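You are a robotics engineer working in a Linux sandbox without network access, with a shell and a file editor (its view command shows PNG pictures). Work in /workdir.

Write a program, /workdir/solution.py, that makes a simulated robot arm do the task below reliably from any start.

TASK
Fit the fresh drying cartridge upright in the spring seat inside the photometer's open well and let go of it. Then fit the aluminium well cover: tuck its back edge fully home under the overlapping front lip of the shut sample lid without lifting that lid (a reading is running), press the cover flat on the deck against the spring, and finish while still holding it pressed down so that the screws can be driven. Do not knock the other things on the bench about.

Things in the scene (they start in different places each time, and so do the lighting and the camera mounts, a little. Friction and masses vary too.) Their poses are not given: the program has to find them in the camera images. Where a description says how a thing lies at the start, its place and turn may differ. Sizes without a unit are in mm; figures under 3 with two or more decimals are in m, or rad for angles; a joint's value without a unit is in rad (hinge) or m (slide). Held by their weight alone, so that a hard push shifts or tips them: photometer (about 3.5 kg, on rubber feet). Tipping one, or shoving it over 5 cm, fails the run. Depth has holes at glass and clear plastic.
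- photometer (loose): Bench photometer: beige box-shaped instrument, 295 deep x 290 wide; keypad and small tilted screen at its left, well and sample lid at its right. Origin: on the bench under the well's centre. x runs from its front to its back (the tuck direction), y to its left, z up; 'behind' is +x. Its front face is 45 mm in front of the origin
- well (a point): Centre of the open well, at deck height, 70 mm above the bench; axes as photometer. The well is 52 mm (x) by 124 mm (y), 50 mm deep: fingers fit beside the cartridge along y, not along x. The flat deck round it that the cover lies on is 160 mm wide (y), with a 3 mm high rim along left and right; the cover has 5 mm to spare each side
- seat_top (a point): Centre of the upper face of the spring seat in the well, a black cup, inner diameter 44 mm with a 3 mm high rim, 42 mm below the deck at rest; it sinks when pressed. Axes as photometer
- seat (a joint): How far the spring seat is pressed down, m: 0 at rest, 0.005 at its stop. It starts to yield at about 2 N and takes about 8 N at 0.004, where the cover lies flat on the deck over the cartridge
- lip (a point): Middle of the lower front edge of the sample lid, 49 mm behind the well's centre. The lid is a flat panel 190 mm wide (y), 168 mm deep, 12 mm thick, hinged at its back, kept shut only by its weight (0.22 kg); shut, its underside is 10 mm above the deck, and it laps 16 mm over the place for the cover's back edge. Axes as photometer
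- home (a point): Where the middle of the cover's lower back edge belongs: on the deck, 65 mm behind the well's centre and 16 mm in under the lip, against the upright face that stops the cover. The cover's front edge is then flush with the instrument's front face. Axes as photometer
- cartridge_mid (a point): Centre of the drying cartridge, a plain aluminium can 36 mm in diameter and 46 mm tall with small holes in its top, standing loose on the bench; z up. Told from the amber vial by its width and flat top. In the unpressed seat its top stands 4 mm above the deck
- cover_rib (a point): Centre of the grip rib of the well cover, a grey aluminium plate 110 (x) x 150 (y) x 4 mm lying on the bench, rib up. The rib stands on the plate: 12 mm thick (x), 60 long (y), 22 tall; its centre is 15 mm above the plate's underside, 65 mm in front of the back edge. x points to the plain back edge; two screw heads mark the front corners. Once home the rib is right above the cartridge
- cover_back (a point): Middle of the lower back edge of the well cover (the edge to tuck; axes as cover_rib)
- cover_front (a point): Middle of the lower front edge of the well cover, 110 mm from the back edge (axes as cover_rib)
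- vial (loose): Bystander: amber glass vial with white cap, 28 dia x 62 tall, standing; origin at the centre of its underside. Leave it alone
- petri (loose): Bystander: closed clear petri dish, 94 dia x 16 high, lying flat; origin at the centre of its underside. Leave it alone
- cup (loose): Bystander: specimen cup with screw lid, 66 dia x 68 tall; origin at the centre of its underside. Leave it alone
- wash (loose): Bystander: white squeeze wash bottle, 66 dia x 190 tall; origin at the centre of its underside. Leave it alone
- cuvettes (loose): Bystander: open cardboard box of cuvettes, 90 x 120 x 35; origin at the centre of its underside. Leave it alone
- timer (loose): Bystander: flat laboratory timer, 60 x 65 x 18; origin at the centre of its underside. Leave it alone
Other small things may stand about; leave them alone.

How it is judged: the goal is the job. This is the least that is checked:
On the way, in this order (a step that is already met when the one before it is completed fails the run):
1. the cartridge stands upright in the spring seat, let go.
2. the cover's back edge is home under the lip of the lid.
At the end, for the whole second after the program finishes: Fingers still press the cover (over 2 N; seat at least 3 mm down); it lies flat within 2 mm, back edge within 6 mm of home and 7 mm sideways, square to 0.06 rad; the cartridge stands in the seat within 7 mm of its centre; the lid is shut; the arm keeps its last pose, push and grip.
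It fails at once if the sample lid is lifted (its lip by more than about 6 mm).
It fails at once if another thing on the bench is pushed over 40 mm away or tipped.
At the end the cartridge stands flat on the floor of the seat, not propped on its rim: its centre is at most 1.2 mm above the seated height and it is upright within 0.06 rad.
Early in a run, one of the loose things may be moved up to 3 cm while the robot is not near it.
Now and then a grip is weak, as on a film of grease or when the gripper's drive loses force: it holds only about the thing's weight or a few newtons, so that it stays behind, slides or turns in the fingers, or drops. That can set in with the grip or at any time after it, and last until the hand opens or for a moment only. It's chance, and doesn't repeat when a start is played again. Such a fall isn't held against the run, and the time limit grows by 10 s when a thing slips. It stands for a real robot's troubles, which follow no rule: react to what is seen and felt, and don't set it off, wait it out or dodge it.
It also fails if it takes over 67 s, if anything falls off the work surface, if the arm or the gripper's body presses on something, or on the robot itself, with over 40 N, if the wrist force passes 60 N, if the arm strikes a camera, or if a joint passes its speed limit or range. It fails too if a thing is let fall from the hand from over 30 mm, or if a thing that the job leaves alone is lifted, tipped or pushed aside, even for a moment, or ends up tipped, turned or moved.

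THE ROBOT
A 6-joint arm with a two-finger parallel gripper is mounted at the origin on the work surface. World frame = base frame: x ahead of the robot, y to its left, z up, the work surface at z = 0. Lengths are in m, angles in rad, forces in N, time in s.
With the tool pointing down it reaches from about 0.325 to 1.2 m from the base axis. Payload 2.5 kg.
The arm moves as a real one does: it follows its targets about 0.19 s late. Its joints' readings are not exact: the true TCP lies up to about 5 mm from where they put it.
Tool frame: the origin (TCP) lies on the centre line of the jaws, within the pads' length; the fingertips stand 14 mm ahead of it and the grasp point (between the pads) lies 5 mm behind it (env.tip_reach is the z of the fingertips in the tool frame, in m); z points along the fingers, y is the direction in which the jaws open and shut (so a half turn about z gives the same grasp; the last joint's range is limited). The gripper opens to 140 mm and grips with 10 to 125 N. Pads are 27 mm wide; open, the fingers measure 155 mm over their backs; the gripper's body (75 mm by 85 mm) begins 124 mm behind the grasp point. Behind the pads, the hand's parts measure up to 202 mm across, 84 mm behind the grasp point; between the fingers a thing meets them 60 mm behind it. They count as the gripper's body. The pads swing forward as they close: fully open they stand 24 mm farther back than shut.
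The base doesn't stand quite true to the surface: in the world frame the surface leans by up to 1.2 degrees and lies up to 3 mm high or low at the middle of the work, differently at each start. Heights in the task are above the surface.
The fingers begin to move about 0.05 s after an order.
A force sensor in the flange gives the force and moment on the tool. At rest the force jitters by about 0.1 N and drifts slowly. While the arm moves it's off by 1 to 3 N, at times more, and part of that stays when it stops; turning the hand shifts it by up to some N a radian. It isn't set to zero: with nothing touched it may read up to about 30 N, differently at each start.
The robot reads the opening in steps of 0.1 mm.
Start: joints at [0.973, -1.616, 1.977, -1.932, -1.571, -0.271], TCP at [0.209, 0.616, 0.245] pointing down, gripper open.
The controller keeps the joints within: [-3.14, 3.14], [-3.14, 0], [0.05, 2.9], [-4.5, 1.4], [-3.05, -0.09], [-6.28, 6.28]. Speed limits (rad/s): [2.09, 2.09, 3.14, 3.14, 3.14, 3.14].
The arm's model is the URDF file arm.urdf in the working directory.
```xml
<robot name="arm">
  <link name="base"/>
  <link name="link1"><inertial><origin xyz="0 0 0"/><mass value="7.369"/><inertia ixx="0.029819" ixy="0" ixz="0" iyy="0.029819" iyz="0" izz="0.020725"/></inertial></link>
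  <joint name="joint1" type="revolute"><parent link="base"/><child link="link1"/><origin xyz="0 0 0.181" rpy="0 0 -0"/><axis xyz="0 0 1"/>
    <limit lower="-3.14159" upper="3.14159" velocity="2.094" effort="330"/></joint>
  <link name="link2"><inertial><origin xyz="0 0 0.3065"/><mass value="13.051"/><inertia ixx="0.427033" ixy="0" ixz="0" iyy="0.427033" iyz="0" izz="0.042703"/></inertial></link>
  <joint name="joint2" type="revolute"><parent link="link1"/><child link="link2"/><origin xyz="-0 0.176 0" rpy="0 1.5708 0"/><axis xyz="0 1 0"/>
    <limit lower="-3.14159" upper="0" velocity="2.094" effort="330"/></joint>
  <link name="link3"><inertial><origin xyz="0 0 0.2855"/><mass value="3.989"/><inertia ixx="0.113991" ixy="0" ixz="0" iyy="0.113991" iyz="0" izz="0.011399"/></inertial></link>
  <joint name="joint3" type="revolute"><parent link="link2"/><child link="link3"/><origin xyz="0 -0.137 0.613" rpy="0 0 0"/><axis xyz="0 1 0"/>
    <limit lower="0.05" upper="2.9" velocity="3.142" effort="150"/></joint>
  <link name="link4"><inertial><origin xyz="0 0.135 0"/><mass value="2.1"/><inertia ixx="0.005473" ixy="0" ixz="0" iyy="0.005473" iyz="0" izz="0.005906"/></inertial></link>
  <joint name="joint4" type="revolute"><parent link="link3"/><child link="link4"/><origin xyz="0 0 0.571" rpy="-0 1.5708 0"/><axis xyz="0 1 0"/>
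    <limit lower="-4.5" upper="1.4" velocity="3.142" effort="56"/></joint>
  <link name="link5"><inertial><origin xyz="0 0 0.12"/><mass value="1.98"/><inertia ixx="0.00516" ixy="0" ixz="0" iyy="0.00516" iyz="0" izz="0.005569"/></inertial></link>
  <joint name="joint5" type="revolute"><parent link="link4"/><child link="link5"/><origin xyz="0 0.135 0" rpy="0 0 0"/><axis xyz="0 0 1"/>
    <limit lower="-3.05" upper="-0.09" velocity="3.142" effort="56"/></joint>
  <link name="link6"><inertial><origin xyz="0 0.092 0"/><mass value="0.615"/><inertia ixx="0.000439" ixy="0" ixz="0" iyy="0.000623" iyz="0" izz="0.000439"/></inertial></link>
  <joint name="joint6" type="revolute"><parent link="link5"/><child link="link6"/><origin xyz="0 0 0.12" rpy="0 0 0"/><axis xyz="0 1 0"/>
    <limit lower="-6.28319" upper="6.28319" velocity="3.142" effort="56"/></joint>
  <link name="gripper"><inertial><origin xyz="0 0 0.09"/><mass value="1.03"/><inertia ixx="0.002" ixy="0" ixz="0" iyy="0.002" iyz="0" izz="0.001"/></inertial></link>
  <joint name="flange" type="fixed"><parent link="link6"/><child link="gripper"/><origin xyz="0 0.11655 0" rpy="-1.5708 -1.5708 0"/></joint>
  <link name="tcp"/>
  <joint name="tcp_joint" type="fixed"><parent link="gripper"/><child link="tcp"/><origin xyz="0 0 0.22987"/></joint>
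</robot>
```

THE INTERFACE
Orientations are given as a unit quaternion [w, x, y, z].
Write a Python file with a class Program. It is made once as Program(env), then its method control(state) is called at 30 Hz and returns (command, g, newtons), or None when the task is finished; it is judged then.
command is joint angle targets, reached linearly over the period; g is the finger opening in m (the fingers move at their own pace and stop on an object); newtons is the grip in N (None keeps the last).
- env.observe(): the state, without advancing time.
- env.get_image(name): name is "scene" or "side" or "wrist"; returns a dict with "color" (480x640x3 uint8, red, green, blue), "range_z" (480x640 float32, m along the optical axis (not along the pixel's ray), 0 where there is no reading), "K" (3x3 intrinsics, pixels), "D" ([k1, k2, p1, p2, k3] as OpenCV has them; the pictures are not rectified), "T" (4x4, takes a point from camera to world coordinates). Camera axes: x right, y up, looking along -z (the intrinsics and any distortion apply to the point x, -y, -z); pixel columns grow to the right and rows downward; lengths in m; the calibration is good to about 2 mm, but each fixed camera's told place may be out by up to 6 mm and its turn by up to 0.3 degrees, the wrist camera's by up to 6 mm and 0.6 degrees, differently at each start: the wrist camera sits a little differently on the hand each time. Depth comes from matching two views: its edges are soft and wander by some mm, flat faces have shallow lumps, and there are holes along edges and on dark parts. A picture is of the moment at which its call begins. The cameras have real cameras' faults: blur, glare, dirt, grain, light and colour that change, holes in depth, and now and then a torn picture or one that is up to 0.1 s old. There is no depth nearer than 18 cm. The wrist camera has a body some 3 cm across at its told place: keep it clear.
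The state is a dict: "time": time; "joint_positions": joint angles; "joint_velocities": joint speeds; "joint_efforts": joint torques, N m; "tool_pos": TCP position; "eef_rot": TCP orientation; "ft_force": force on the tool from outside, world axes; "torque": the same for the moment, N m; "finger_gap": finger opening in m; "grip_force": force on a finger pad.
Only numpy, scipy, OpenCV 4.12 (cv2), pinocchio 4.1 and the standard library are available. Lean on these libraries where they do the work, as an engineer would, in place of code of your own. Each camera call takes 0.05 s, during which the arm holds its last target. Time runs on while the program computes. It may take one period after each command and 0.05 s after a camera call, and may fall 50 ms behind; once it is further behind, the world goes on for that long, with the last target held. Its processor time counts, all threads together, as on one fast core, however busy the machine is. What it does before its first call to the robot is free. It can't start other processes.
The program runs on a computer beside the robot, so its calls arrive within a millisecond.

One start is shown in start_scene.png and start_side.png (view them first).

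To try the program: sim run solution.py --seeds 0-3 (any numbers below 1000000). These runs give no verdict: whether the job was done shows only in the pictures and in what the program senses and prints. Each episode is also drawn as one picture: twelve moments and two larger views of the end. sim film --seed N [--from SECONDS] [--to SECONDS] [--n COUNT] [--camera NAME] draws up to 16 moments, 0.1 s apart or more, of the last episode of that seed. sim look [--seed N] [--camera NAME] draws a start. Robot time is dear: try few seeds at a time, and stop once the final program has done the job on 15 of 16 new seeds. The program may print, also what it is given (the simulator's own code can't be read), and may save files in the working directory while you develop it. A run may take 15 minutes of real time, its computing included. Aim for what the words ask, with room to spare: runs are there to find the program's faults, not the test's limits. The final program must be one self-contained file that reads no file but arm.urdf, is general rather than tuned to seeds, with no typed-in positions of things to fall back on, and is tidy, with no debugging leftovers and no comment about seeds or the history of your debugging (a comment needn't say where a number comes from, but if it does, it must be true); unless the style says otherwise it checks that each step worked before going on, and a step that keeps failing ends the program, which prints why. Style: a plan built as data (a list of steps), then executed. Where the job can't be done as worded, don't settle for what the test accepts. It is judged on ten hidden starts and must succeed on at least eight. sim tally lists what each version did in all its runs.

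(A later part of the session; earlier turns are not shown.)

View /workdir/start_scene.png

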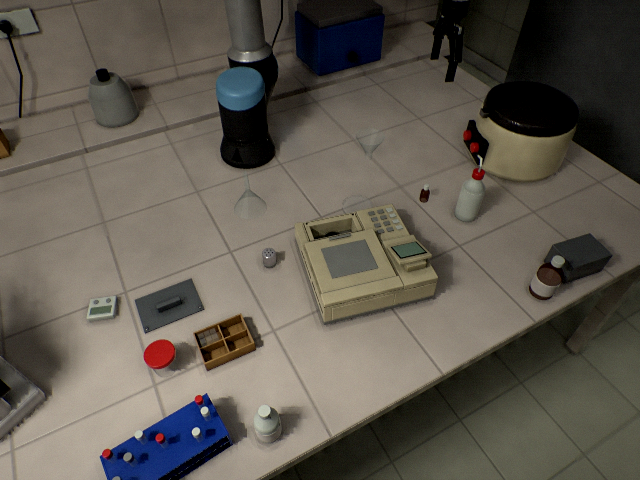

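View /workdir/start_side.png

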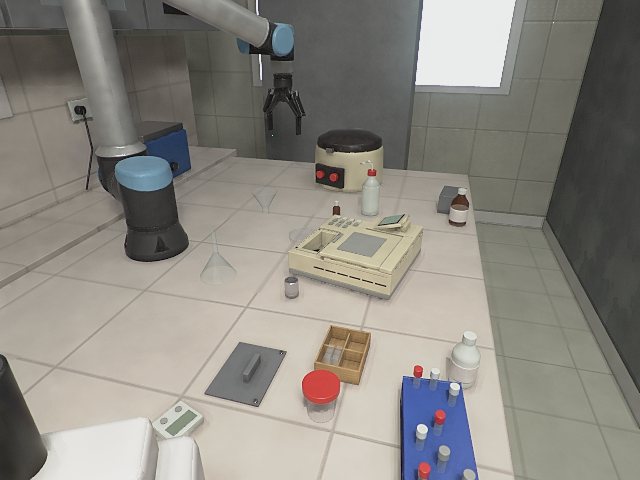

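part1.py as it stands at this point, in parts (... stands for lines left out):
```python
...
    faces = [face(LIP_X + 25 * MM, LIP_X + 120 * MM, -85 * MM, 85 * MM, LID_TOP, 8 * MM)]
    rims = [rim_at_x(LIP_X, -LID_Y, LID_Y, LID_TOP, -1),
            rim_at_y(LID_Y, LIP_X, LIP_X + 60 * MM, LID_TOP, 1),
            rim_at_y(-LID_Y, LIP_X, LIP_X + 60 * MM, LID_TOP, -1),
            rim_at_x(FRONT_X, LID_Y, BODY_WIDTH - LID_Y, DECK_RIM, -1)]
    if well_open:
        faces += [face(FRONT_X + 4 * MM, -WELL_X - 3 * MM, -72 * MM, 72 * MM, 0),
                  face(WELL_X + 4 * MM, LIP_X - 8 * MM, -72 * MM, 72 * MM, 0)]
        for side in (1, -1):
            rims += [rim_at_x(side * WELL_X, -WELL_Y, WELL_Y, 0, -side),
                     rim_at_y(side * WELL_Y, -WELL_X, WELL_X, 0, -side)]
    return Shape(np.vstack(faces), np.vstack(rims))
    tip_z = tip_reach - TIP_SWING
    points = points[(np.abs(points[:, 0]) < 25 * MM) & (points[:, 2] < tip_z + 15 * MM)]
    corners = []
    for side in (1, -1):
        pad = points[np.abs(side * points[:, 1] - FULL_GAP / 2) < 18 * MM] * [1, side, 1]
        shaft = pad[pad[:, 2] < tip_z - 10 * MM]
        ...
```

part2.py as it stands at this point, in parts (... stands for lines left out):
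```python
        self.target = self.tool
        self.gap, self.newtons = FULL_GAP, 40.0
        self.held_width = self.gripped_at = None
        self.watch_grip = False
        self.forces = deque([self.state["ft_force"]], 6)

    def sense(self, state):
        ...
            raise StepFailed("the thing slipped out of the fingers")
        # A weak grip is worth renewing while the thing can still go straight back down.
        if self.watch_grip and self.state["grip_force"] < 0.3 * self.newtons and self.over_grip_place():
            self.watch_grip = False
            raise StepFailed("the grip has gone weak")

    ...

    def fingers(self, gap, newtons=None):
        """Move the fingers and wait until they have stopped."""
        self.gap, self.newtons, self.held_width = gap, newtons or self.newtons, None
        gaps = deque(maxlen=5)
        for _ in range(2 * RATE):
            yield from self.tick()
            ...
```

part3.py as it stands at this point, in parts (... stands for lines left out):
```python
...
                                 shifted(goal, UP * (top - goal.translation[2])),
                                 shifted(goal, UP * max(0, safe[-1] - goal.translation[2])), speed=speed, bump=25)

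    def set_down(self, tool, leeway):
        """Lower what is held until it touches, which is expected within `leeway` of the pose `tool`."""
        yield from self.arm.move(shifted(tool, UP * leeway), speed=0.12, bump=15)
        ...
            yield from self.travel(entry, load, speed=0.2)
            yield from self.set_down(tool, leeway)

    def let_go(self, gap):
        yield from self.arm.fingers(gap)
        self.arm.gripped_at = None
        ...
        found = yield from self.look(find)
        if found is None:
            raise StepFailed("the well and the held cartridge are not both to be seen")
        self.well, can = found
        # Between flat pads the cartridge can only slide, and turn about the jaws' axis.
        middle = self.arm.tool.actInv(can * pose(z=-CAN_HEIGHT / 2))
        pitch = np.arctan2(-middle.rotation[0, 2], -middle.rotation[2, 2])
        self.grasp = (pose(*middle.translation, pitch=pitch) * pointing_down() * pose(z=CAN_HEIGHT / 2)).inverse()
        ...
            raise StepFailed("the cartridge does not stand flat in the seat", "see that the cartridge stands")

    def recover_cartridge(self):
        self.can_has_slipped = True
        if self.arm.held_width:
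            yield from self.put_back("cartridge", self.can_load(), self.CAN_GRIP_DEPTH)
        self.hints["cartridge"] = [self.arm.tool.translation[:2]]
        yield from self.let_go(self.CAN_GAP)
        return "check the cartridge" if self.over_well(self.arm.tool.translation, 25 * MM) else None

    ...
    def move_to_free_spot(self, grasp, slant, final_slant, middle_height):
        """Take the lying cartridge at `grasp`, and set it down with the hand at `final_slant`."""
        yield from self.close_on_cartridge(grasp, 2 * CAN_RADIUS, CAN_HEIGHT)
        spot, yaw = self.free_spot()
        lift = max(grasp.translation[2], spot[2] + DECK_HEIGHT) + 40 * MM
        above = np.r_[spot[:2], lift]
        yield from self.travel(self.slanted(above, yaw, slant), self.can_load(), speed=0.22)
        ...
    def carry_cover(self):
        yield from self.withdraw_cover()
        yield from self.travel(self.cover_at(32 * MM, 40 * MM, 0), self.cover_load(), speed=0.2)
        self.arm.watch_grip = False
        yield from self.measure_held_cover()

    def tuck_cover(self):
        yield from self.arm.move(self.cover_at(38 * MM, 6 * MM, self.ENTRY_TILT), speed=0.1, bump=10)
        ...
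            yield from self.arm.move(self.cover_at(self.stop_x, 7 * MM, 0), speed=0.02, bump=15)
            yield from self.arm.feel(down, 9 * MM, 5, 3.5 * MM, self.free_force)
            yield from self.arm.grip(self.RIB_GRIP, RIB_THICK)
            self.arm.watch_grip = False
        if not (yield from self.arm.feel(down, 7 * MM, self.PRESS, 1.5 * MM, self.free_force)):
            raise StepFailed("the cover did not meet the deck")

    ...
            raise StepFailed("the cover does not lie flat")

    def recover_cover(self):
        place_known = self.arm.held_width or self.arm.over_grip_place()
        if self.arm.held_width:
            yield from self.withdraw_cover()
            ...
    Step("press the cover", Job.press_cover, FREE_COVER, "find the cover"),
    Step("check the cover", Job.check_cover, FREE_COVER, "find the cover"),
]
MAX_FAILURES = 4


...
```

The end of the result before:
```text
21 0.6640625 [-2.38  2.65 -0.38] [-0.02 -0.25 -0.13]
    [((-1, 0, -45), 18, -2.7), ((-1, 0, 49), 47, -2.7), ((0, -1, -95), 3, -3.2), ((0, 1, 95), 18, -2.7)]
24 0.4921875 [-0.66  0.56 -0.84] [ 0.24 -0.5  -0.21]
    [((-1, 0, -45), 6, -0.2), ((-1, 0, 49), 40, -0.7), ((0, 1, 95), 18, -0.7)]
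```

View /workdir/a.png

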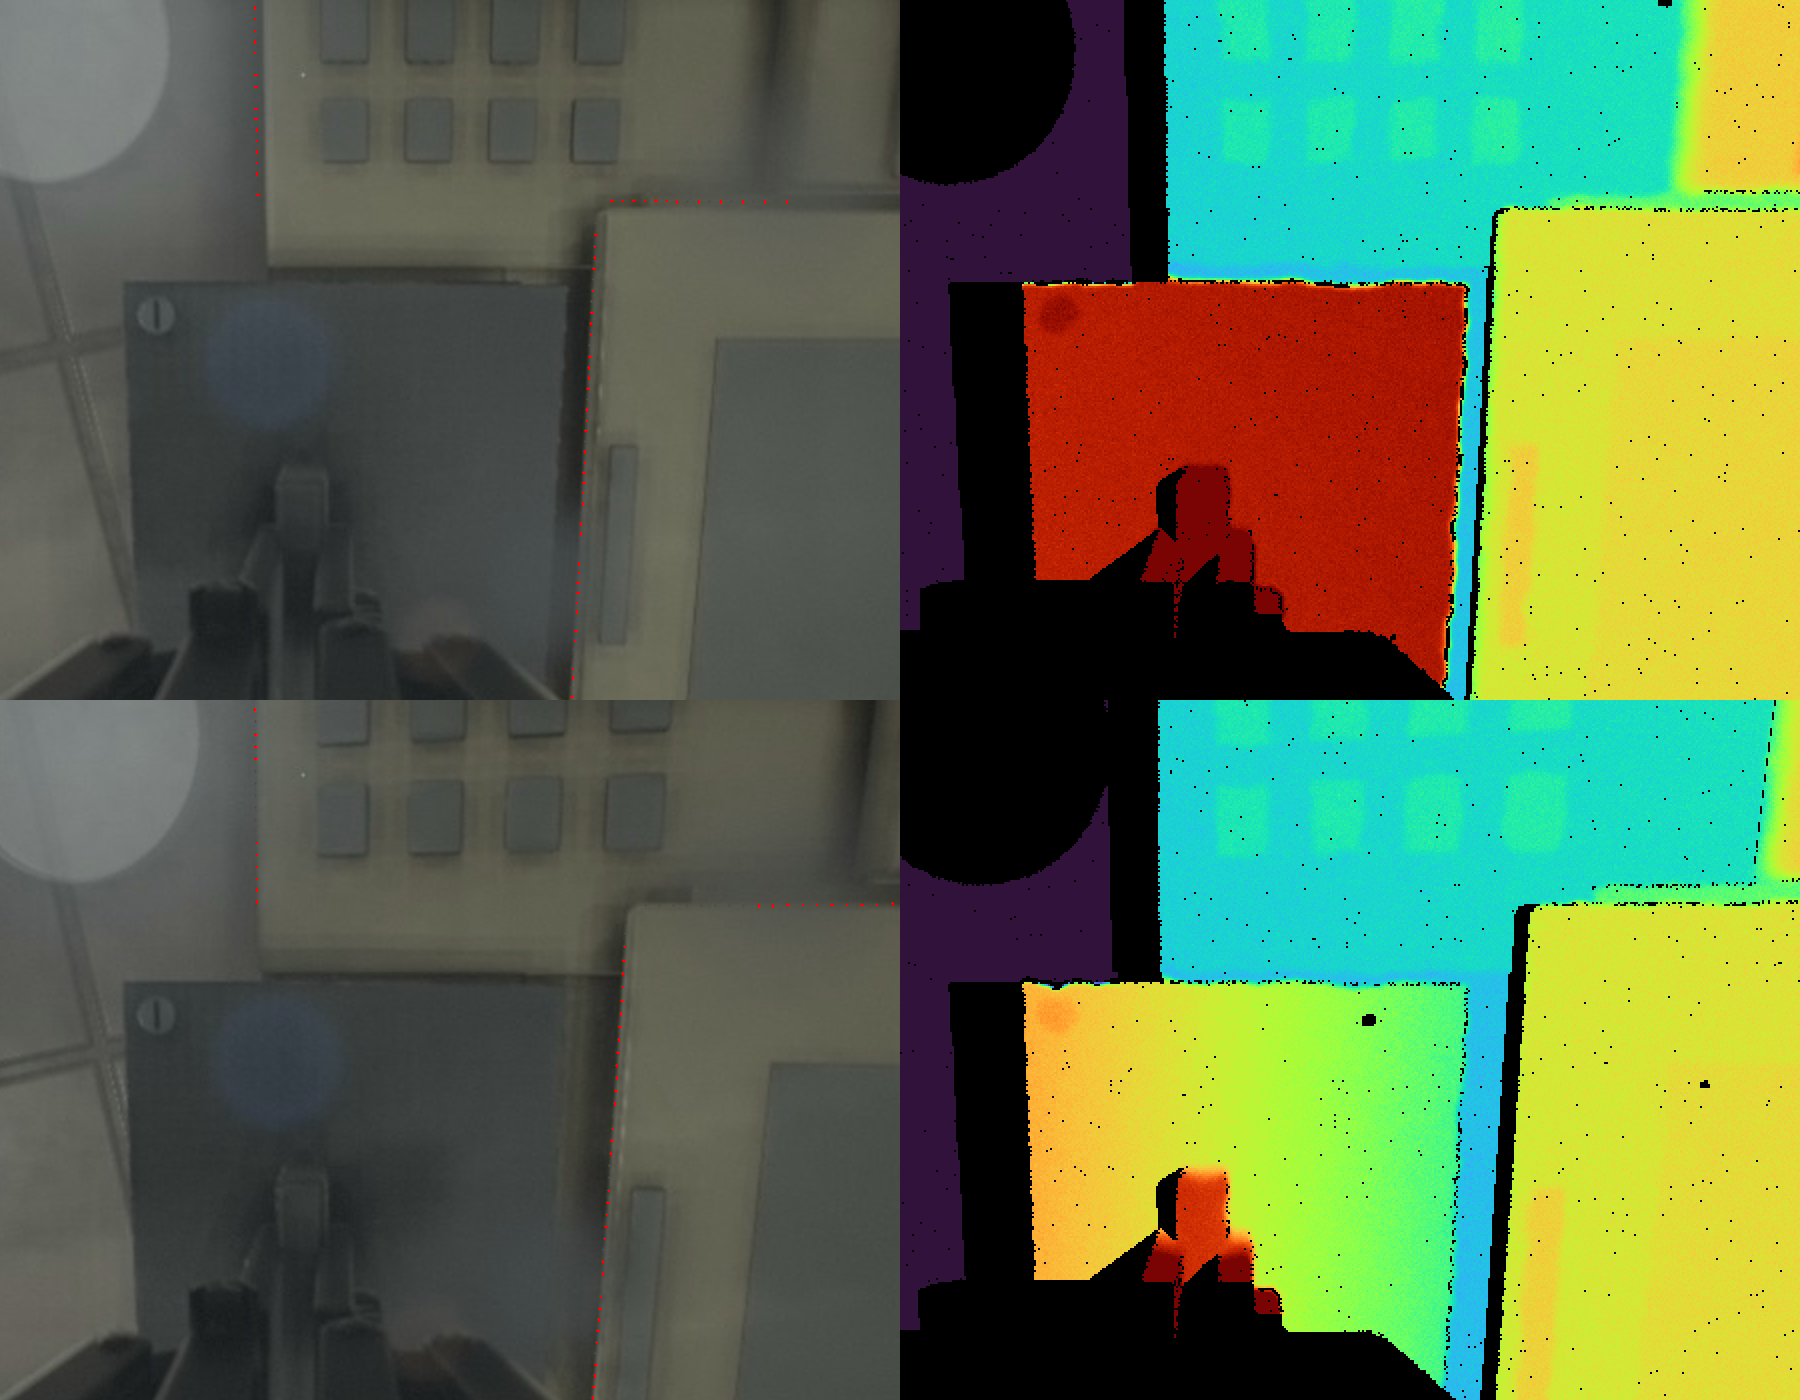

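```bash
cd /workdir; python3 - <<'E'
def rep(a,b):
    global s
    assert s.count(a)==1,(s.count(a),a); s=s.replace(a,b)
def between(a,b,new):
    global s
    i=s.index(a); j=s.index(b,i); s=s[:i]+new+s[j:]
s=open('part1.py').read()
rep('''            rim_at_y(-LID_Y, LIP_X, LIP_X + 60 * MM, LID_TOP, -1),
''','')
rep('''        for side in (1, -1):
            rims += [rim_at_x(side * WELL_X''','''        rims += [rim_at_y(-LID_Y, LIP_X, LIP_X + 60 * MM, LID_TOP, -1)]
        for side in (1, -1):
            rims += [rim_at_x(side * WELL_X''')
open('part1.py','w').write(s)
s=open('part2.py').read()
rep("        self.watch_grip = False\n        self.forces","        self.watch_grip = self.grip_is_weak = False\n        self.forces")
rep('''            self.watch_grip = False
            raise StepFailed("the grip has''','''            self.watch_grip, self.grip_is_weak = False, True
            raise StepFailed("the grip has''')
rep("        self.gap, self.newtons, self.held_width = gap, newtons or self.newtons, None\n","        self.gap, self.newtons = gap, newtons or self.newtons\n        self.held_width, self.grip_is_weak = None, False\n")
open('part2.py','w').write(s)
s=open('part3.py').read()
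between('    def set_down','    def let_go','''    def set_down(self, tool, leeway, beyond=8 * MM):
        """Lower what is held until it touches, between `leeway` above the pose `tool` and `beyond` below it."""
        yield from self.arm.move(shifted(tool, UP * leeway), speed=0.12, bump=15)
        yield from self.arm.settle()
        yield from self.arm.feel(-UP, leeway + beyond, 2.5, 9 * MM)
        yield from self.arm.move(self.arm.tool)

    def put_back(self, name, load, leeway):
        """Set what is held down where it first came from."""
        entry, tool = self.picked_at[name]
        yield from self.travel(entry, load, speed=0.2)
        yield from self.set_down(tool, leeway)

    def renew_grip(self):
        """Set the weakly held thing back down, open the fingers and close them again."""
        grasp, width = self.arm.gripped_at, self.arm.held_width
        lifted = self.arm.target.translation[2] - grasp.translation[2]
        yield from self.set_down(grasp, np.clip(lifted, 0, RIB_TALL), 0)
        yield from self.arm.fingers(width + 20 * MM)
        yield from self.arm.move(grasp, speed=0.03, bump=15)
        yield from self.arm.settle()
        yield from self.arm.grip(self.arm.newtons, width)

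''')
rep('''        self.can_has_slipped = True
''','''        self.can_has_slipped = True
        if self.arm.held_width and self.arm.grip_is_weak:
            yield from self.renew_grip()
            return "carry the cartridge"
''')
rep('''        place_known = self''','''        if self.arm.held_width and self.arm.grip_is_weak:
            yield from self.renew_grip()
            return "carry the cover"
        place_known = self''')
rep('''        spot, yaw = self.free_spot()
''','''        self.arm.watch_grip = False
        spot, yaw = self.free_spot()
''')
rep('''        self.well, can = found
''','''        self.well, can = found
        self.arm.watch_grip = False
''')
rep("MAX_FAILURES = 4","MAX_FAILURES = 5")
open('part3.py','w').write(s)
E
cat part1.py part2.py part3.py > solution.py; wc -l solution.py; awk 'length>125' solution.py | wc -l; sed -n '/^class Arm/,$p' solution.py
```

```text
1280 solution.py
3
class Arm:
    """Cartesian motions. Each is a generator that yields once per control period."""
    TURN_SPEED = 1.25  # mean, rad/s
    JOINT_STEP = 0.8 * np.array([2.09, 2.09, 3.14, 3.14, 3.14, 3.14]) / RATE

    def __init__(self, env):
        self.model = pin.buildModelFromUrdf("arm.urdf")
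        self.data = self.model.createData()
        self.tcp = self.model.getFrameId("tcp")
        self.state = env.observe()
        self.joints = np.array(self.state["joint_positions"])
        self.target = self.tool
        self.gap, self.newtons = FULL_GAP, 40.0
        self.held_width = self.gripped_at = None
        self.watch_grip = self.grip_is_weak = False
        self.forces = deque([self.state["ft_force"]], 6)

    def sense(self, state):
        self.state = state
        self.forces.append(state["ft_force"])

    @property
    def tool(self):
        return pin.SE3(pin.Quaternion(*self.state["eef_rot"]).normalized().matrix(), np.array(self.state["tool_pos"]))

    def force(self, samples=6):
        return np.mean(list(self.forces)[-samples:], 0)

    def tick(self):
        """Let one period pass, and watch over what is held."""
        yield
        if not self.held_width:
            return
        if self.state["finger_gap"] < self.held_width - 8 * MM:
            self.gap, self.held_width = self.held_width + 22 * MM, None
            yield from self.stop_descent()
            raise StepFailed("the thing slipped out of the fingers")
        # A weak grip is worth renewing while the thing can still go straight back down.
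        if self.watch_grip and self.state["grip_force"] < 0.3 * self.newtons and self.over_grip_place():
            self.watch_grip, self.grip_is_weak = False, True
            raise StepFailed("the grip has gone weak")

    def stop_descent(self):
        """The arm trails its target, so the target has to come back up to it."""
        yield from self.go(shifted(self.target, UP * max(0, self.state["tool_pos"][2] - self.target.translation[2])))

    def over_grip_place(self):
        return bool(self.gripped_at) and np.linalg.norm((self.target.translation - self.gripped_at.translation)[:2]) < 12 * MM

    def pause(self, seconds):
        for _ in range(round(seconds * RATE)):
            yield from self.tick()

    def go(self, target):
        joints = self.joints.copy()
        for _ in range(20):
            pin.framesForwardKinematics(self.model, self.data, joints)
            error = pin.log6(self.data.oMf[self.tcp].actInv(target)).vector
            if np.abs(error).max() < 1e-7:
                break
            joints += np.linalg.solve(pin.computeFrameJacobian(self.model, self.data, joints, self.tcp), error)
        else:
            raise StepFailed("the place is out of the arm's reach")
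        if (joints < self.model.lowerPositionLimit + 0.05).any() or (joints > self.model.upperPositionLimit - 0.05).any():
            raise StepFailed("a joint would leave its range")
        start, self.target = self.joints, target
        periods = max(1, int(np.ceil(np.abs((joints - start) / self.JOINT_STEP).max())))
        for period in range(1, periods + 1):
            self.joints = start + (joints - start) * period / periods
            yield from self.tick()

    def settle(self):
        """Wait until the arm has stood at its target for longer than a picture can be old."""
        for _ in range(RATE // 2):
            error = self.tool.actInv(self.target)
            if np.linalg.norm(error.translation) < 0.6 * MM and np.linalg.norm(pin.log3(error.rotation)) < 0.003:
                break
            yield from self.tick()
        yield from self.pause(0.1)

    def move(self, *goals, speed=0.3, bump=None):
        """Straight legs through the goals, with rounded corners. A force above `bump` stops the arm."""
        start = last = self.target
        legs, clock, last_joint = [], 0.0, self.joints[5]
        for goal in goals:
            shift, turn = goal.translation - last.translation, pin.log3(goal.rotation @ last.rotation.T)
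            if abs(last_joint - turn[2]) > 5.0 and abs(turn[2]) > 0.5:
                turn *= 1 - 2 * np.pi / np.linalg.norm(turn)
            distance, angle = np.linalg.norm(shift), np.linalg.norm(turn)
            if distance > 0.1 * MM or angle > 1e-3:
                duration = max(distance / speed, angle / self.TURN_SPEED, np.sqrt(distance / speed * 1.4),
                               0.9 * np.sqrt(angle), 0.25)
                begin = clock - 0.35 * min(duration, legs[-1][1], 0.85) if legs else 0.0
                legs.append((begin, duration, shift, turn))
                clock, last, last_joint = begin + duration, goal, last_joint - turn[2]
        free = self.force()
        for period in range(1, int(np.ceil(clock * RATE)) + 1):
            position, rotation = start.translation.copy(), start.rotation
            for begin, duration, shift, turn in legs:
                share = smooth((period / RATE - begin) / duration)
                position, rotation = position + share * shift, pin.exp3(share * turn) @ rotation
            yield from self.go(pin.SE3(rotation, position))
            if bump and np.linalg.norm(self.force(2) - free) > bump:
                yield from self.go(self.tool)
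                raise StepFailed("the hand bumped into something")

    def feel(self, direction, travel, newtons, speed, free=None):
        """Creep along `direction` until the push reaches `newtons`. Returns whether it did."""
        free = self.force() if free is None else free
        for _ in range(int(travel / speed * RATE)):
            if (free - self.force(2)) @ direction > newtons:
                return True
            yield from self.go(shifted(self.target, direction * speed / RATE))
        for _ in range(8):
            if (free - self.force(2)) @ direction > newtons:
                return True
            yield from self.tick()
        return False

    def fingers(self, gap, newtons=None):
        """Move the fingers and wait until they have stopped."""
        self.gap, self.newtons = gap, newtons or self.newtons
        self.held_width, self.grip_is_weak = None, False
        gaps = deque(maxlen=5)
        for _ in range(2 * RATE):
            yield from self.tick()
            gaps.append(self.state["finger_gap"])
            if len(gaps) == gaps.maxlen and np.ptp(gaps) < 0.25 * MM:
                break

    def grip(self, newtons, *widths):
        """Close on a thing that has one of the widths."""
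        yield from self.fingers(0.0, newtons)
        gap = self.state["finger_gap"]
        for width in widths:
            if -6 * MM < gap - width < 3 * MM:  # the fingers give under load, so the gap reads low
                self.held_width, self.gripped_at, self.watch_grip = width, self.target, True
                return
        raise StepFailed("the fingers closed to %.0f mm, not %.0f" % (gap / MM, widths[0] / MM))


# ---------------------------------------------------------------- the steps of the job

class Job:
    CAN_GAP, CAN_GRIP_DEPTH, CAN_GRIP = 58 * MM, 26 * MM, 50.0
    RIB_GAP, RIB_GRIP = 36 * MM, 70.0
    SKIM = 1.5 * MM  # height of the cover's back edge over the deck while it is tucked
    ENTRY_TILT, HOME_TILT = np.radians(12), np.radians(6)  # both clear the cartridge and the lip
    PRESS = 13.0  # N, well above the spring's 8
    PICK_SLANT, STAND_SLANT = np.radians(30), np.radians(-47)  # of the hand, to stand up a lying cartridge

    def __init__(self, env):
        self.env, self.arm = env, Arm(env)
        self.tip = env.tip_reach
        self.correction = np.eye(4)  # from the wrist camera's told pose to its true one
        self.bench = self.well = self.can = self.cover = None  # frames in the world
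        self.heights = None  # the fixed cameras' map of the bench
        self.obstacles = self.nearby = None  # all tall points known; all points last seen below the hand
        self.hints = {}  # where to look first for each thing
        self.can_has_slipped = self.can_upside_down = False
        self.picked_at = {}  # the tool's pose where each thing was first taken
        self.grasp = self.first_grasp = None  # the tool's pose in the held thing's frame, now and when gripped
        self.way_out = self.free_force = self.stop_x = None

    # ---- looking and travelling

    def picture(self, camera="wrist"):
        return View([self.env.get_image(camera) for _ in range(3)], self.correction if camera == "wrist" else np.eye(4))

    def look(self, find, tries=3):
        """What `find` makes of the wrist camera's view at rest; None if it finds nothing."""
        yield from self.arm.settle()
        for _ in range(tries):
            found = find(self.picture())
            yield from self.arm.tick()
            if found is not None:
                return found
        return None

    def look_around(self, find):
        """Bring the obstacles up to date, and look for a thing on a height map of what lies below the hand."""
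        def on_map(view):
            self.nearby = view.cloud_beyond(self.arm.tool, self.tip + 15 * MM)
            height = to_local(self.bench, self.nearby)[:, 2]
            seen, _ = view.probe(pin.SE3.Identity(), self.obstacles)
            seen_through = seen[:, 2] < self.obstacles[:, 2] - 20 * MM
            self.obstacles = thinned(np.vstack([self.obstacles[~seen_through], self.nearby[height > TALL][::4]]), 6 * MM)
            low = self.nearby[height < DECK_HEIGHT + LID_TOP + CAN_HEIGHT + 8 * MM]
            return find(view, HeightMap(low, view.camera.translation, 0.32, 2 * MM))
        return (yield from self.look(on_map, 2))

    def search(self, name, find):
        """Look from above at the hinted places and then, nearest first, over the whole bench in reach."""
        def look_at(place, yaw):
            tool = self.level(self.on_bench(place), yaw) * pointing_down(-70 * MM, z=MAP_TOP + 30 * MM)
            outward = tool.translation * [1, 1, 0] / np.linalg.norm(tool.translation[:2])
            yield from self.travel(shifted(tool, outward * max(0, NEAREST_REACH + 30 * MM - tool.translation @ outward)))
            return (yield from self.look_around(find))

        hints = list(self.hints[name])
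        sweep = [radius * np.array([np.cos(azimuth), np.sin(azimuth)])
                 for radius, azimuth in product((0.48, 0.68), np.radians([-42, 0, 42]))]
        while hints or sweep:
            sweep.sort(key=lambda place: np.linalg.norm(place - self.arm.target.translation[:2]))
            yaw = yaw_of(self.arm.target) if hints else np.arctan2(sweep[0][1], sweep[0][0])
            place = (hints or sweep).pop(0)
            found = yield from look_at(place, yaw)
            if found is not None:
                if np.linalg.norm(found.translation[:2] - place) > 70 * MM:
                    found = (yield from look_at(found.translation[:2], yaw)) or found
                self.hints[name] = [found.translation[:2].copy()]
                return found
        raise StepFailed("the %s is not to be seen" % name)

    def on_bench(self, xy):
        return to_world(self.bench, np.r_[xy, 0])

    def level(self, point, yaw):
        """Frame at a world point, level with the bench."""
        return pin.SE3((self.bench * pose(yaw=yaw)).rotation, np.array(point))

    def travel(self, goal, load=(), speed=0.3):
        """Go to `goal`, or as near above it as is safe, passing over all that stands in the way."""
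        if np.linalg.norm(goal.translation[:2]) < NEAREST_REACH:
            raise StepFailed("the place is too near the arm's base")
        start = self.arm.target
        boxes = hand_boxes(self.arm.held_width or self.arm.gap) + list(load)
        safe = []
        for share in np.linspace(0, 1, 15):
            way = self.level(start.translation + share * (goal.translation - start.translation),
                             yaw_of(start) + share * wrap(yaw_of(goal) - yaw_of(start))) * pointing_down()
            safe.append(way.translation[2] + lift_needed(way, boxes, self.obstacles, 30 * MM) + 15 * MM)
        top = max(start.translation[2], goal.translation[2], *safe)
        yield from self.arm.move(shifted(start, UP * (top - start.translation[2])),
                                 shifted(goal, UP * (top - goal.translation[2])),
                                 shifted(goal, UP * max(0, safe[-1] - goal.translation[2])), speed=speed, bump=25)

    def set_down(self, tool, leeway, beyond=8 * MM):
        """Lower what is held until it touches, between `leeway` above the pose `tool` and `beyond` below it."""
        yield from self.arm.move(shifted(tool, UP * leeway), speed=0.12, bump=15)
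        yield from self.arm.settle()
        yield from self.arm.feel(-UP, leeway + beyond, 2.5, 9 * MM)
        yield from self.arm.move(self.arm.tool)

    def put_back(self, name, load, leeway):
        """Set what is held down where it first came from."""
        entry, tool = self.picked_at[name]
        yield from self.travel(entry, load, speed=0.2)
        yield from self.set_down(tool, leeway)

    def renew_grip(self):
        """Set the weakly held thing back down, open the fingers and close them again."""
        grasp, width = self.arm.gripped_at, self.arm.held_width
        lifted = self.arm.target.translation[2] - grasp.translation[2]
        yield from self.set_down(grasp, np.clip(lifted, 0, RIB_TALL), 0)
        yield from self.arm.fingers(width + 20 * MM)
        yield from self.arm.move(grasp, speed=0.03, bump=15)
        yield from self.arm.settle()
        yield from self.arm.grip(self.arm.newtons, width)

    def let_go(self, gap):
        yield from self.arm.fingers(gap)
        self.arm.gripped_at = None
        yield from self.arm.move(self.arm.target * pose(z=-55 * MM), speed=0.2)

    # ---- getting ready

    def calibrate(self):
        offsets = []
        for _ in range(6):
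            image = self.env.get_image("wrist")
            offset = pad_offset(View([image]), self.arm.tool, self.tip)
            if offset is not None and np.abs(offset).max() < 12 * MM:
                offsets.append(offset)
            if len(offsets) == 3:
                mount = self.arm.tool.actInv(pin.SE3(image["T"]))
                self.correction = mount.actInv(pose(*-np.median(offsets, 0)) * mount).homogeneous
                return
            yield from self.arm.tick()
        raise StepFailed("the wrist camera does not see the finger pads")

    def survey(self):
        self.bench, self.heights = survey_map([self.picture("scene"), self.picture("side")])
        yield from self.arm.tick()
        well = rough_photometer(self.heights)
        if well is None:
            raise StepFailed("the fixed cameras do not show the photometer")
        self.well = self.bench * well
        tops = self.heights.points(self.heights.z > TALL)
        columns = np.vstack([tops * [1, 1, share] for share in (1.0, 0.7, 0.4)])
        self.obstacles = thinned(to_world(self.bench, columns[columns[:, 2] > TALL]), 6 * MM)
< truncated lines 294-480 >
...  """Take the lying cartridge at `grasp`, and set it down with the hand at `final_slant`."""
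        yield from self.close_on_cartridge(grasp, 2 * CAN_RADIUS, CAN_HEIGHT)
        self.arm.watch_grip = False
        spot, yaw = self.free_spot()
        lift = max(grasp.translation[2], spot[2] + DECK_HEIGHT) + 40 * MM
        above = np.r_[spot[:2], lift]
        yield from self.travel(self.slanted(above, yaw, slant), self.can_load(), speed=0.22)
        yield from self.arm.move(self.slanted(above, yaw, final_slant), bump=25)
        yield from self.set_down(self.slanted(spot + UP * middle_height, yaw, final_slant), 9 * MM)
        self.hints["cartridge"] = [spot[:2]]
        yield from self.let_go(self.arm.held_width + 22 * MM)
        yield from self.arm.move(shifted(self.arm.target, UP * 40 * MM))

    def nearest_first(self, yaws):
        return sorted(yaws, key=lambda yaw: abs(wrap(yaw - yaw_of(self.arm.target))))

    def lay_on_free_spot(self, middle, yaws, slant, final_slant, obstacles):
        for yaw in self.nearest_first(yaws):
            grasp = self.slanted(middle, yaw, slant)
            if self.has_room(grasp, obstacles, 3 * MM):
                yield from self.travel(grasp * pose(z=-80 * MM))
                return (yield from self.move_to_free_spot(grasp, slant, final_slant, CAN_HEIGHT / 2))
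        raise StepFailed("there is no room for the hand round the fallen cartridge")

    def stand_cartridge_up(self):
        """Take it with the hand leaning towards its vented end and set it down leaning the other way.

        Where there is no room for that, or it stands on its head, only lay it on a free spot.
        """
        middle, heading = can_middle(self.can), can_heading(self.can)
        if self.in_well():
            grasp = self.grasp_in_well(to_local(self.well, middle)[2] - 6 * MM)
            yield from self.travel(grasp * pose(z=-80 * MM))
            return (yield from self.move_to_free_spot(grasp, 0, 0, CAN_RADIUS))
        obstacles = self.obstacles_round(middle, middle[2] - 10 * MM)
        if abs(self.can.rotation[2, 2]) > 0.8:
            yaws = np.arange(8) * np.pi / 4
            return (yield from self.lay_on_free_spot(middle, yaws, self.PICK_SLANT, self.STAND_SLANT, obstacles))

        def end_and_holes(view, yaw):
            end = self.level(middle, yaw) * pose(pitch=np.pi / 2) * pose(z=CAN_HEIGHT / 2)
            points = view.cloud()
            points = points[(can_distance(to_local(end, points)) < 8 * MM) & (points[:, 2] > middle[2] - 12 * MM)]
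            end, share = fit_can(points, [end]) if len(points) > 300 else (None, 0)
            return (end, count_vent_holes(view, end)) if share > 0.7 else None

        for yaw in self.nearest_first([heading, heading + np.pi]):
            grasp = self.slanted(middle, yaw, self.PICK_SLANT)
            if not self.has_room(grasp, obstacles, 6 * MM):
                continue
            yield from self.travel(grasp * pose(-25 * MM, z=-65 * MM))
            found = yield from self.look(lambda view: end_and_holes(view, yaw), 2)
            if found is None:
                raise StepFailed("the cartridge has rolled away")
            end, holes = found
            if holes >= 4:
                lean = np.pi / 2 - self.PICK_SLANT + self.STAND_SLANT
                return (yield from self.move_to_free_spot(
                    self.slanted(can_middle(end), can_heading(end), self.PICK_SLANT), self.PICK_SLANT, self.STAND_SLANT,
                    CAN_HEIGHT / 2 * np.cos(lean) + CAN_RADIUS * np.sin(lean)))
        self.arm.gap = CAN_HEIGHT + 16 * MM
        yield from self.lay_on_free_spot(middle, heading + np.arange(4) * np.pi / 2, 0, 0, obstacles)

    # ---- the cover

    def cover_load(self):
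        return [(-COVER_Y, COVER_Y, COVER_BACK, self.tip + PLATE + 8 * MM)]  # it may slide down

    def cover_at(self, back_x, back_z, tilt):
        """Tool pose that puts the cover's back edge at (x, z) on the photometer, its front raised by `tilt`."""
        return self.well * pose(back_x, 0, back_z, pitch=tilt) * pose(-COVER_BACK) * self.grasp

    def back_edge(self):
        """Pose of the held cover's back edge on the photometer."""
        return self.well.actInv(self.arm.tool * self.grasp.inverse() * pose(COVER_BACK))

    def measure_held_cover(self, on_deck=False):
        """Update the photometer's frame and the grasp. On the deck, the rim may hide the cover's side edge."""
        def find(view):
            for slide, roll in product((0, -12 * MM), (0, 0.2, -0.2, 0.4, -0.4)):
                start = self.arm.tool * self.grasp.inverse() * pose(z=slide, roll=roll)
                cover, match = fit_shape(view, start, COVER, both_ways=not on_deck)
                if match > (0.07 if on_deck else 0.2):
                    well, match = fit_shape(view, self.well, COVERED_PHOTOMETER, (7 * MM, 4 * MM, 4 * MM))
                    return (well if match > 0.25 else self.well), cover
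            return None
        found = yield from self.look(find)
        if found is None:
            raise StepFailed("the cover is not to be seen in the hand")
        self.well, self.cover = found
        self.grasp = self.cover.actInv(self.arm.tool)

    def find_cover(self):
        self.arm.gap = self.RIB_GAP
        self.cover = yield from self.search("cover", find_cover)

    def pick_cover(self):
        self.grasp = pointing_down(z=PLATE + self.tip, yaw=np.pi / 2)
        yield from self.travel(self.cover * pose(y=-25 * MM, z=65 * MM) * self.grasp)

        def find(view):
            cover, match = fit_shape(view, self.cover, COVER)
            return cover if match > 0.25 else None
        cover = yield from self.look(find)
        if cover is None:
            raise StepFailed("the cover is not where it was")
        self.cover = cover
        up = cover.rotation[:, 2]
        grasp = cover * self.grasp
        self.arm.gap = RIB_THICK + 12 * MM
        yield from self.arm.move(shifted(grasp, up * 40 * MM), shifted(grasp, up * 5 * MM), speed=0.12, bump=12)
        yield from self.arm.settle()
        # With the fingertips on the plate, the final press does not depend on friction.
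        if not (yield from self.arm.feel(-up, 12 * MM, 2.5, 5 * MM)):
            raise StepFailed("the fingertips did not meet the plate")
        yield from self.arm.move(shifted(self.arm.tool, up * 0.4 * MM))
        yield from self.arm.grip(self.RIB_GRIP, RIB_THICK)
        self.picked_at.setdefault("cover", (shifted(grasp, up * 60 * MM), grasp))
        self.grasp = self.first_grasp = cover.actInv(self.arm.tool)

    def withdraw_cover(self):
        """Slide the held cover out if any of it is under the lid, so that it can be lifted."""
        edge = self.back_edge()
        corners = to_world(edge, np.array([[0, COVER_Y, 0], [0, -COVER_Y, 0]]))
        overlap = corners[:, 0].max() - (LIP_X - 6 * MM)
        if 0 < overlap < 30 * MM and abs(edge.translation[1]) < LID_Y and -10 * MM < corners[:, 2].min() < LID_TOP / 2:
            tilt = np.clip(pin.rpy.matrixToRpy(edge.rotation)[1], self.HOME_TILT, self.ENTRY_TILT)
            x, y, z = edge.translation
            raised = self.well * pose(x, y, max(z, self.SKIM), pitch=tilt, yaw=yaw_of(edge)) * pose(-COVER_BACK) * self.grasp
            yield from self.arm.move(raised, speed=0.02, bump=25)
            out = self.well * pose(x - overlap, y, max(z, 2 * self.SKIM), pitch=self.ENTRY_TILT, yaw=yaw_of(edge))
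            yield from self.arm.move(out * pose(-COVER_BACK) * self.grasp, speed=0.03, bump=20)

    def carry_cover(self):
        yield from self.withdraw_cover()
        yield from self.travel(self.cover_at(32 * MM, 40 * MM, 0), self.cover_load(), speed=0.2)
        self.arm.watch_grip = False
        yield from self.measure_held_cover()

    def tuck_cover(self):
        yield from self.arm.move(self.cover_at(38 * MM, 6 * MM, self.ENTRY_TILT), speed=0.1, bump=10)
        yield from self.measure_held_cover()
        yield from self.arm.move(self.cover_at(41 * MM, self.SKIM, self.ENTRY_TILT),
                                 self.cover_at(HOME_X - 4 * MM, self.SKIM, self.HOME_TILT), speed=0.03, bump=8)
        yield from self.arm.settle()
        self.free_force = self.arm.force()
        if not (yield from self.arm.feel(self.well.rotation[:, 0], 9 * MM, 2.5, 4 * MM)):
            raise StepFailed("the back edge did not meet the stop")
        yield from self.arm.move(shifted(self.arm.tool, self.well.rotation[:, 0] * -0.3 * MM))
        yield from self.measure_held_cover(on_deck=True)
        self.stop_x = self.back_edge().translation[0]
        if self.stop_x < HOME_X - 3 * MM:
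            raise StepFailed("the back edge stuck short of the stop")

    def press_cover(self):
        down = -self.well.rotation[:, 2]
        slip = self.grasp * self.first_grasp.inverse()
        if slip.translation[2] < 1 * MM and tilt_of(slip) < 0.03:
            yield from self.arm.move(self.cover_at(self.stop_x, self.SKIM, 0), speed=0.01, bump=25)
        else:
            print("         the cover has slipped in the fingers; putting the fingertips back on the plate")
            yield from self.arm.fingers(RIB_THICK + 6 * MM)
            on_plate = max(self.first_grasp.translation[2], PLATE + self.tip)
            self.grasp = pointing_down(self.grasp.translation[0], 0, on_plate, np.pi / 2)
            yield from self.arm.move(self.cover_at(self.stop_x, 7 * MM, 0), speed=0.02, bump=15)
            yield from self.arm.feel(down, 9 * MM, 5, 3.5 * MM, self.free_force)
            yield from self.arm.grip(self.RIB_GRIP, RIB_THICK)
            self.arm.watch_grip = False
        if not (yield from self.arm.feel(down, 7 * MM, self.PRESS, 1.5 * MM, self.free_force)):
            raise StepFailed("the cover did not meet the deck")

    def check_cover(self):
        yield from self.measure_held_cover(on_deck=True)
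        up = self.well.rotation[:, 2]
        if not (yield from self.arm.feel(-up, 3 * MM, self.PRESS, 1.5 * MM, self.free_force)):
            raise StepFailed("the cover is not held down")
        edge = self.back_edge()
        x, y, _ = edge.translation
        corners = to_world(edge, np.array(list(product((0, COVER_FRONT - COVER_BACK), (COVER_Y, -COVER_Y), (0,)))))
        print("         cover %.1f mm short of home, %.1f mm aside, turned %.3f rad, %.1f mm over the deck, push %.0f N" % (
            (HOME_X - x) / MM, y / MM, yaw_of(edge), corners[:, 2].mean() / MM, (self.arm.force() - self.free_force) @ up))
        if abs(x - HOME_X) > 4 * MM or abs(y) > 6 * MM or abs(yaw_of(edge)) > 0.045:
            raise StepFailed("the cover is not home")
        if corners[:, 2].mean() > 1.2 * MM or corners[:, 2].max() > 2.5 * MM:
            raise StepFailed("the cover does not lie flat")

    def recover_cover(self):
        if self.arm.held_width and self.arm.grip_is_weak:
            yield from self.renew_grip()
            return "carry the cover"
        place_known = self.arm.held_width or self.arm.over_grip_place()
        if self.arm.held_width:
            yield from self.withdraw_cover()
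            if self.over_well(self.arm.tool.translation, 20 * MM):
                yield from self.set_down(self.cover_at(LIP_X - 8 * MM, self.SKIM, np.radians(8)), 6 * MM)
            else:
                yield from self.put_back("cover", self.cover_load(), RIB_TALL)
            self.cover = self.arm.tool * self.grasp.inverse()
        self.hints["cover"] = [self.arm.tool.translation[:2]]
        yield from self.let_go(self.RIB_GAP)
        return "pick up the cover" if place_known else None


# ---------------------------------------------------------------- the plan

# When a step fails, its `recoveries` are tried in turn until one works. The plan then goes on
# from the step `resume`, unless the failure or the recovery names a better one.
Step = namedtuple("Step", "name action recoveries resume")

FREE_CARTRIDGE, FREE_COVER = [Job.recover_cartridge] * 2, [Job.recover_cover] * 2
PLAN = [
    Step("calibrate the wrist camera", Job.calibrate, [], "calibrate the wrist camera"),
    Step("survey the bench", Job.survey, [], "survey the bench"),
    Step("find the cartridge", Job.find_cartridge, [], "find the cartridge"),
    Step("see that the cartridge stands", Job.check_cartridge_stands, [Job.stand_cartridge_up] + FREE_CARTRIDGE,
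         "find the cartridge"),
    Step("pick up the cartridge", Job.pick_cartridge, FREE_CARTRIDGE, "find the cartridge"),
    Step("carry the cartridge", Job.carry_cartridge, FREE_CARTRIDGE, "find the cartridge"),
    Step("seat the cartridge", Job.seat_cartridge, FREE_CARTRIDGE, "find the cartridge"),
    Step("check the cartridge", Job.check_cartridge, [], "check the cartridge"),
    Step("find the cover", Job.find_cover, [], "find the cover"),
    Step("pick up the cover", Job.pick_cover, FREE_COVER, "find the cover"),
    Step("carry the cover", Job.carry_cover, FREE_COVER, "find the cover"),
    Step("tuck the cover", Job.tuck_cover, FREE_COVER, "find the cover"),
    Step("press the cover", Job.press_cover, FREE_COVER, "find the cover"),
    Step("check the cover", Job.check_cover, FREE_COVER, "find the cover"),
]
MAX_FAILURES = 5


class Program:
    def __init__(self, env):
        cv2.setNumThreads(1)
        self.job = Job(env)
        self.periods = self.execute(PLAN)

    def report(self, text):
        print("%5.1f s  %s" % (self.job.arm.state["time"], text))

    def recover(self, step, failure):
        """Returns the name of the step to go on from; None if no recovery worked."""
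        resume = failure.resume or step.resume
        for recovery in step.recoveries:
            try:
                return (yield from recovery(self.job)) or resume
            except StepFailed as setback:
                self.report("  recovery failed: %s" % setback)
        return None if step.recoveries else resume

    def execute(self, plan):
        names = [step.name for step in plan]
        failures, index = Counter(), 0
        while index < len(plan):
            step = plan[index]
            self.report(step.name)
            try:
                yield from step.action(self.job)
                index += 1
            except StepFailed as failure:
                self.report("  failed: %s" % failure)
                failures[step.name] += 1
                resume = (yield from self.recover(step, failure)) if failures[step.name] < MAX_FAILURES else None
                if resume is None:
                    self.report("Giving up: could not %s, because %s." % (step.name, failure))
                    return
                index = names.index(resume)
        self.report("Done: the cover is home and held down.")

    def control(self, state):
        arm = self.job.arm
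        arm.sense(state)
        try:
            next(self.periods)
        except StopIteration:
            return None
        return arm.joints, arm.gap, arm.newtons
```

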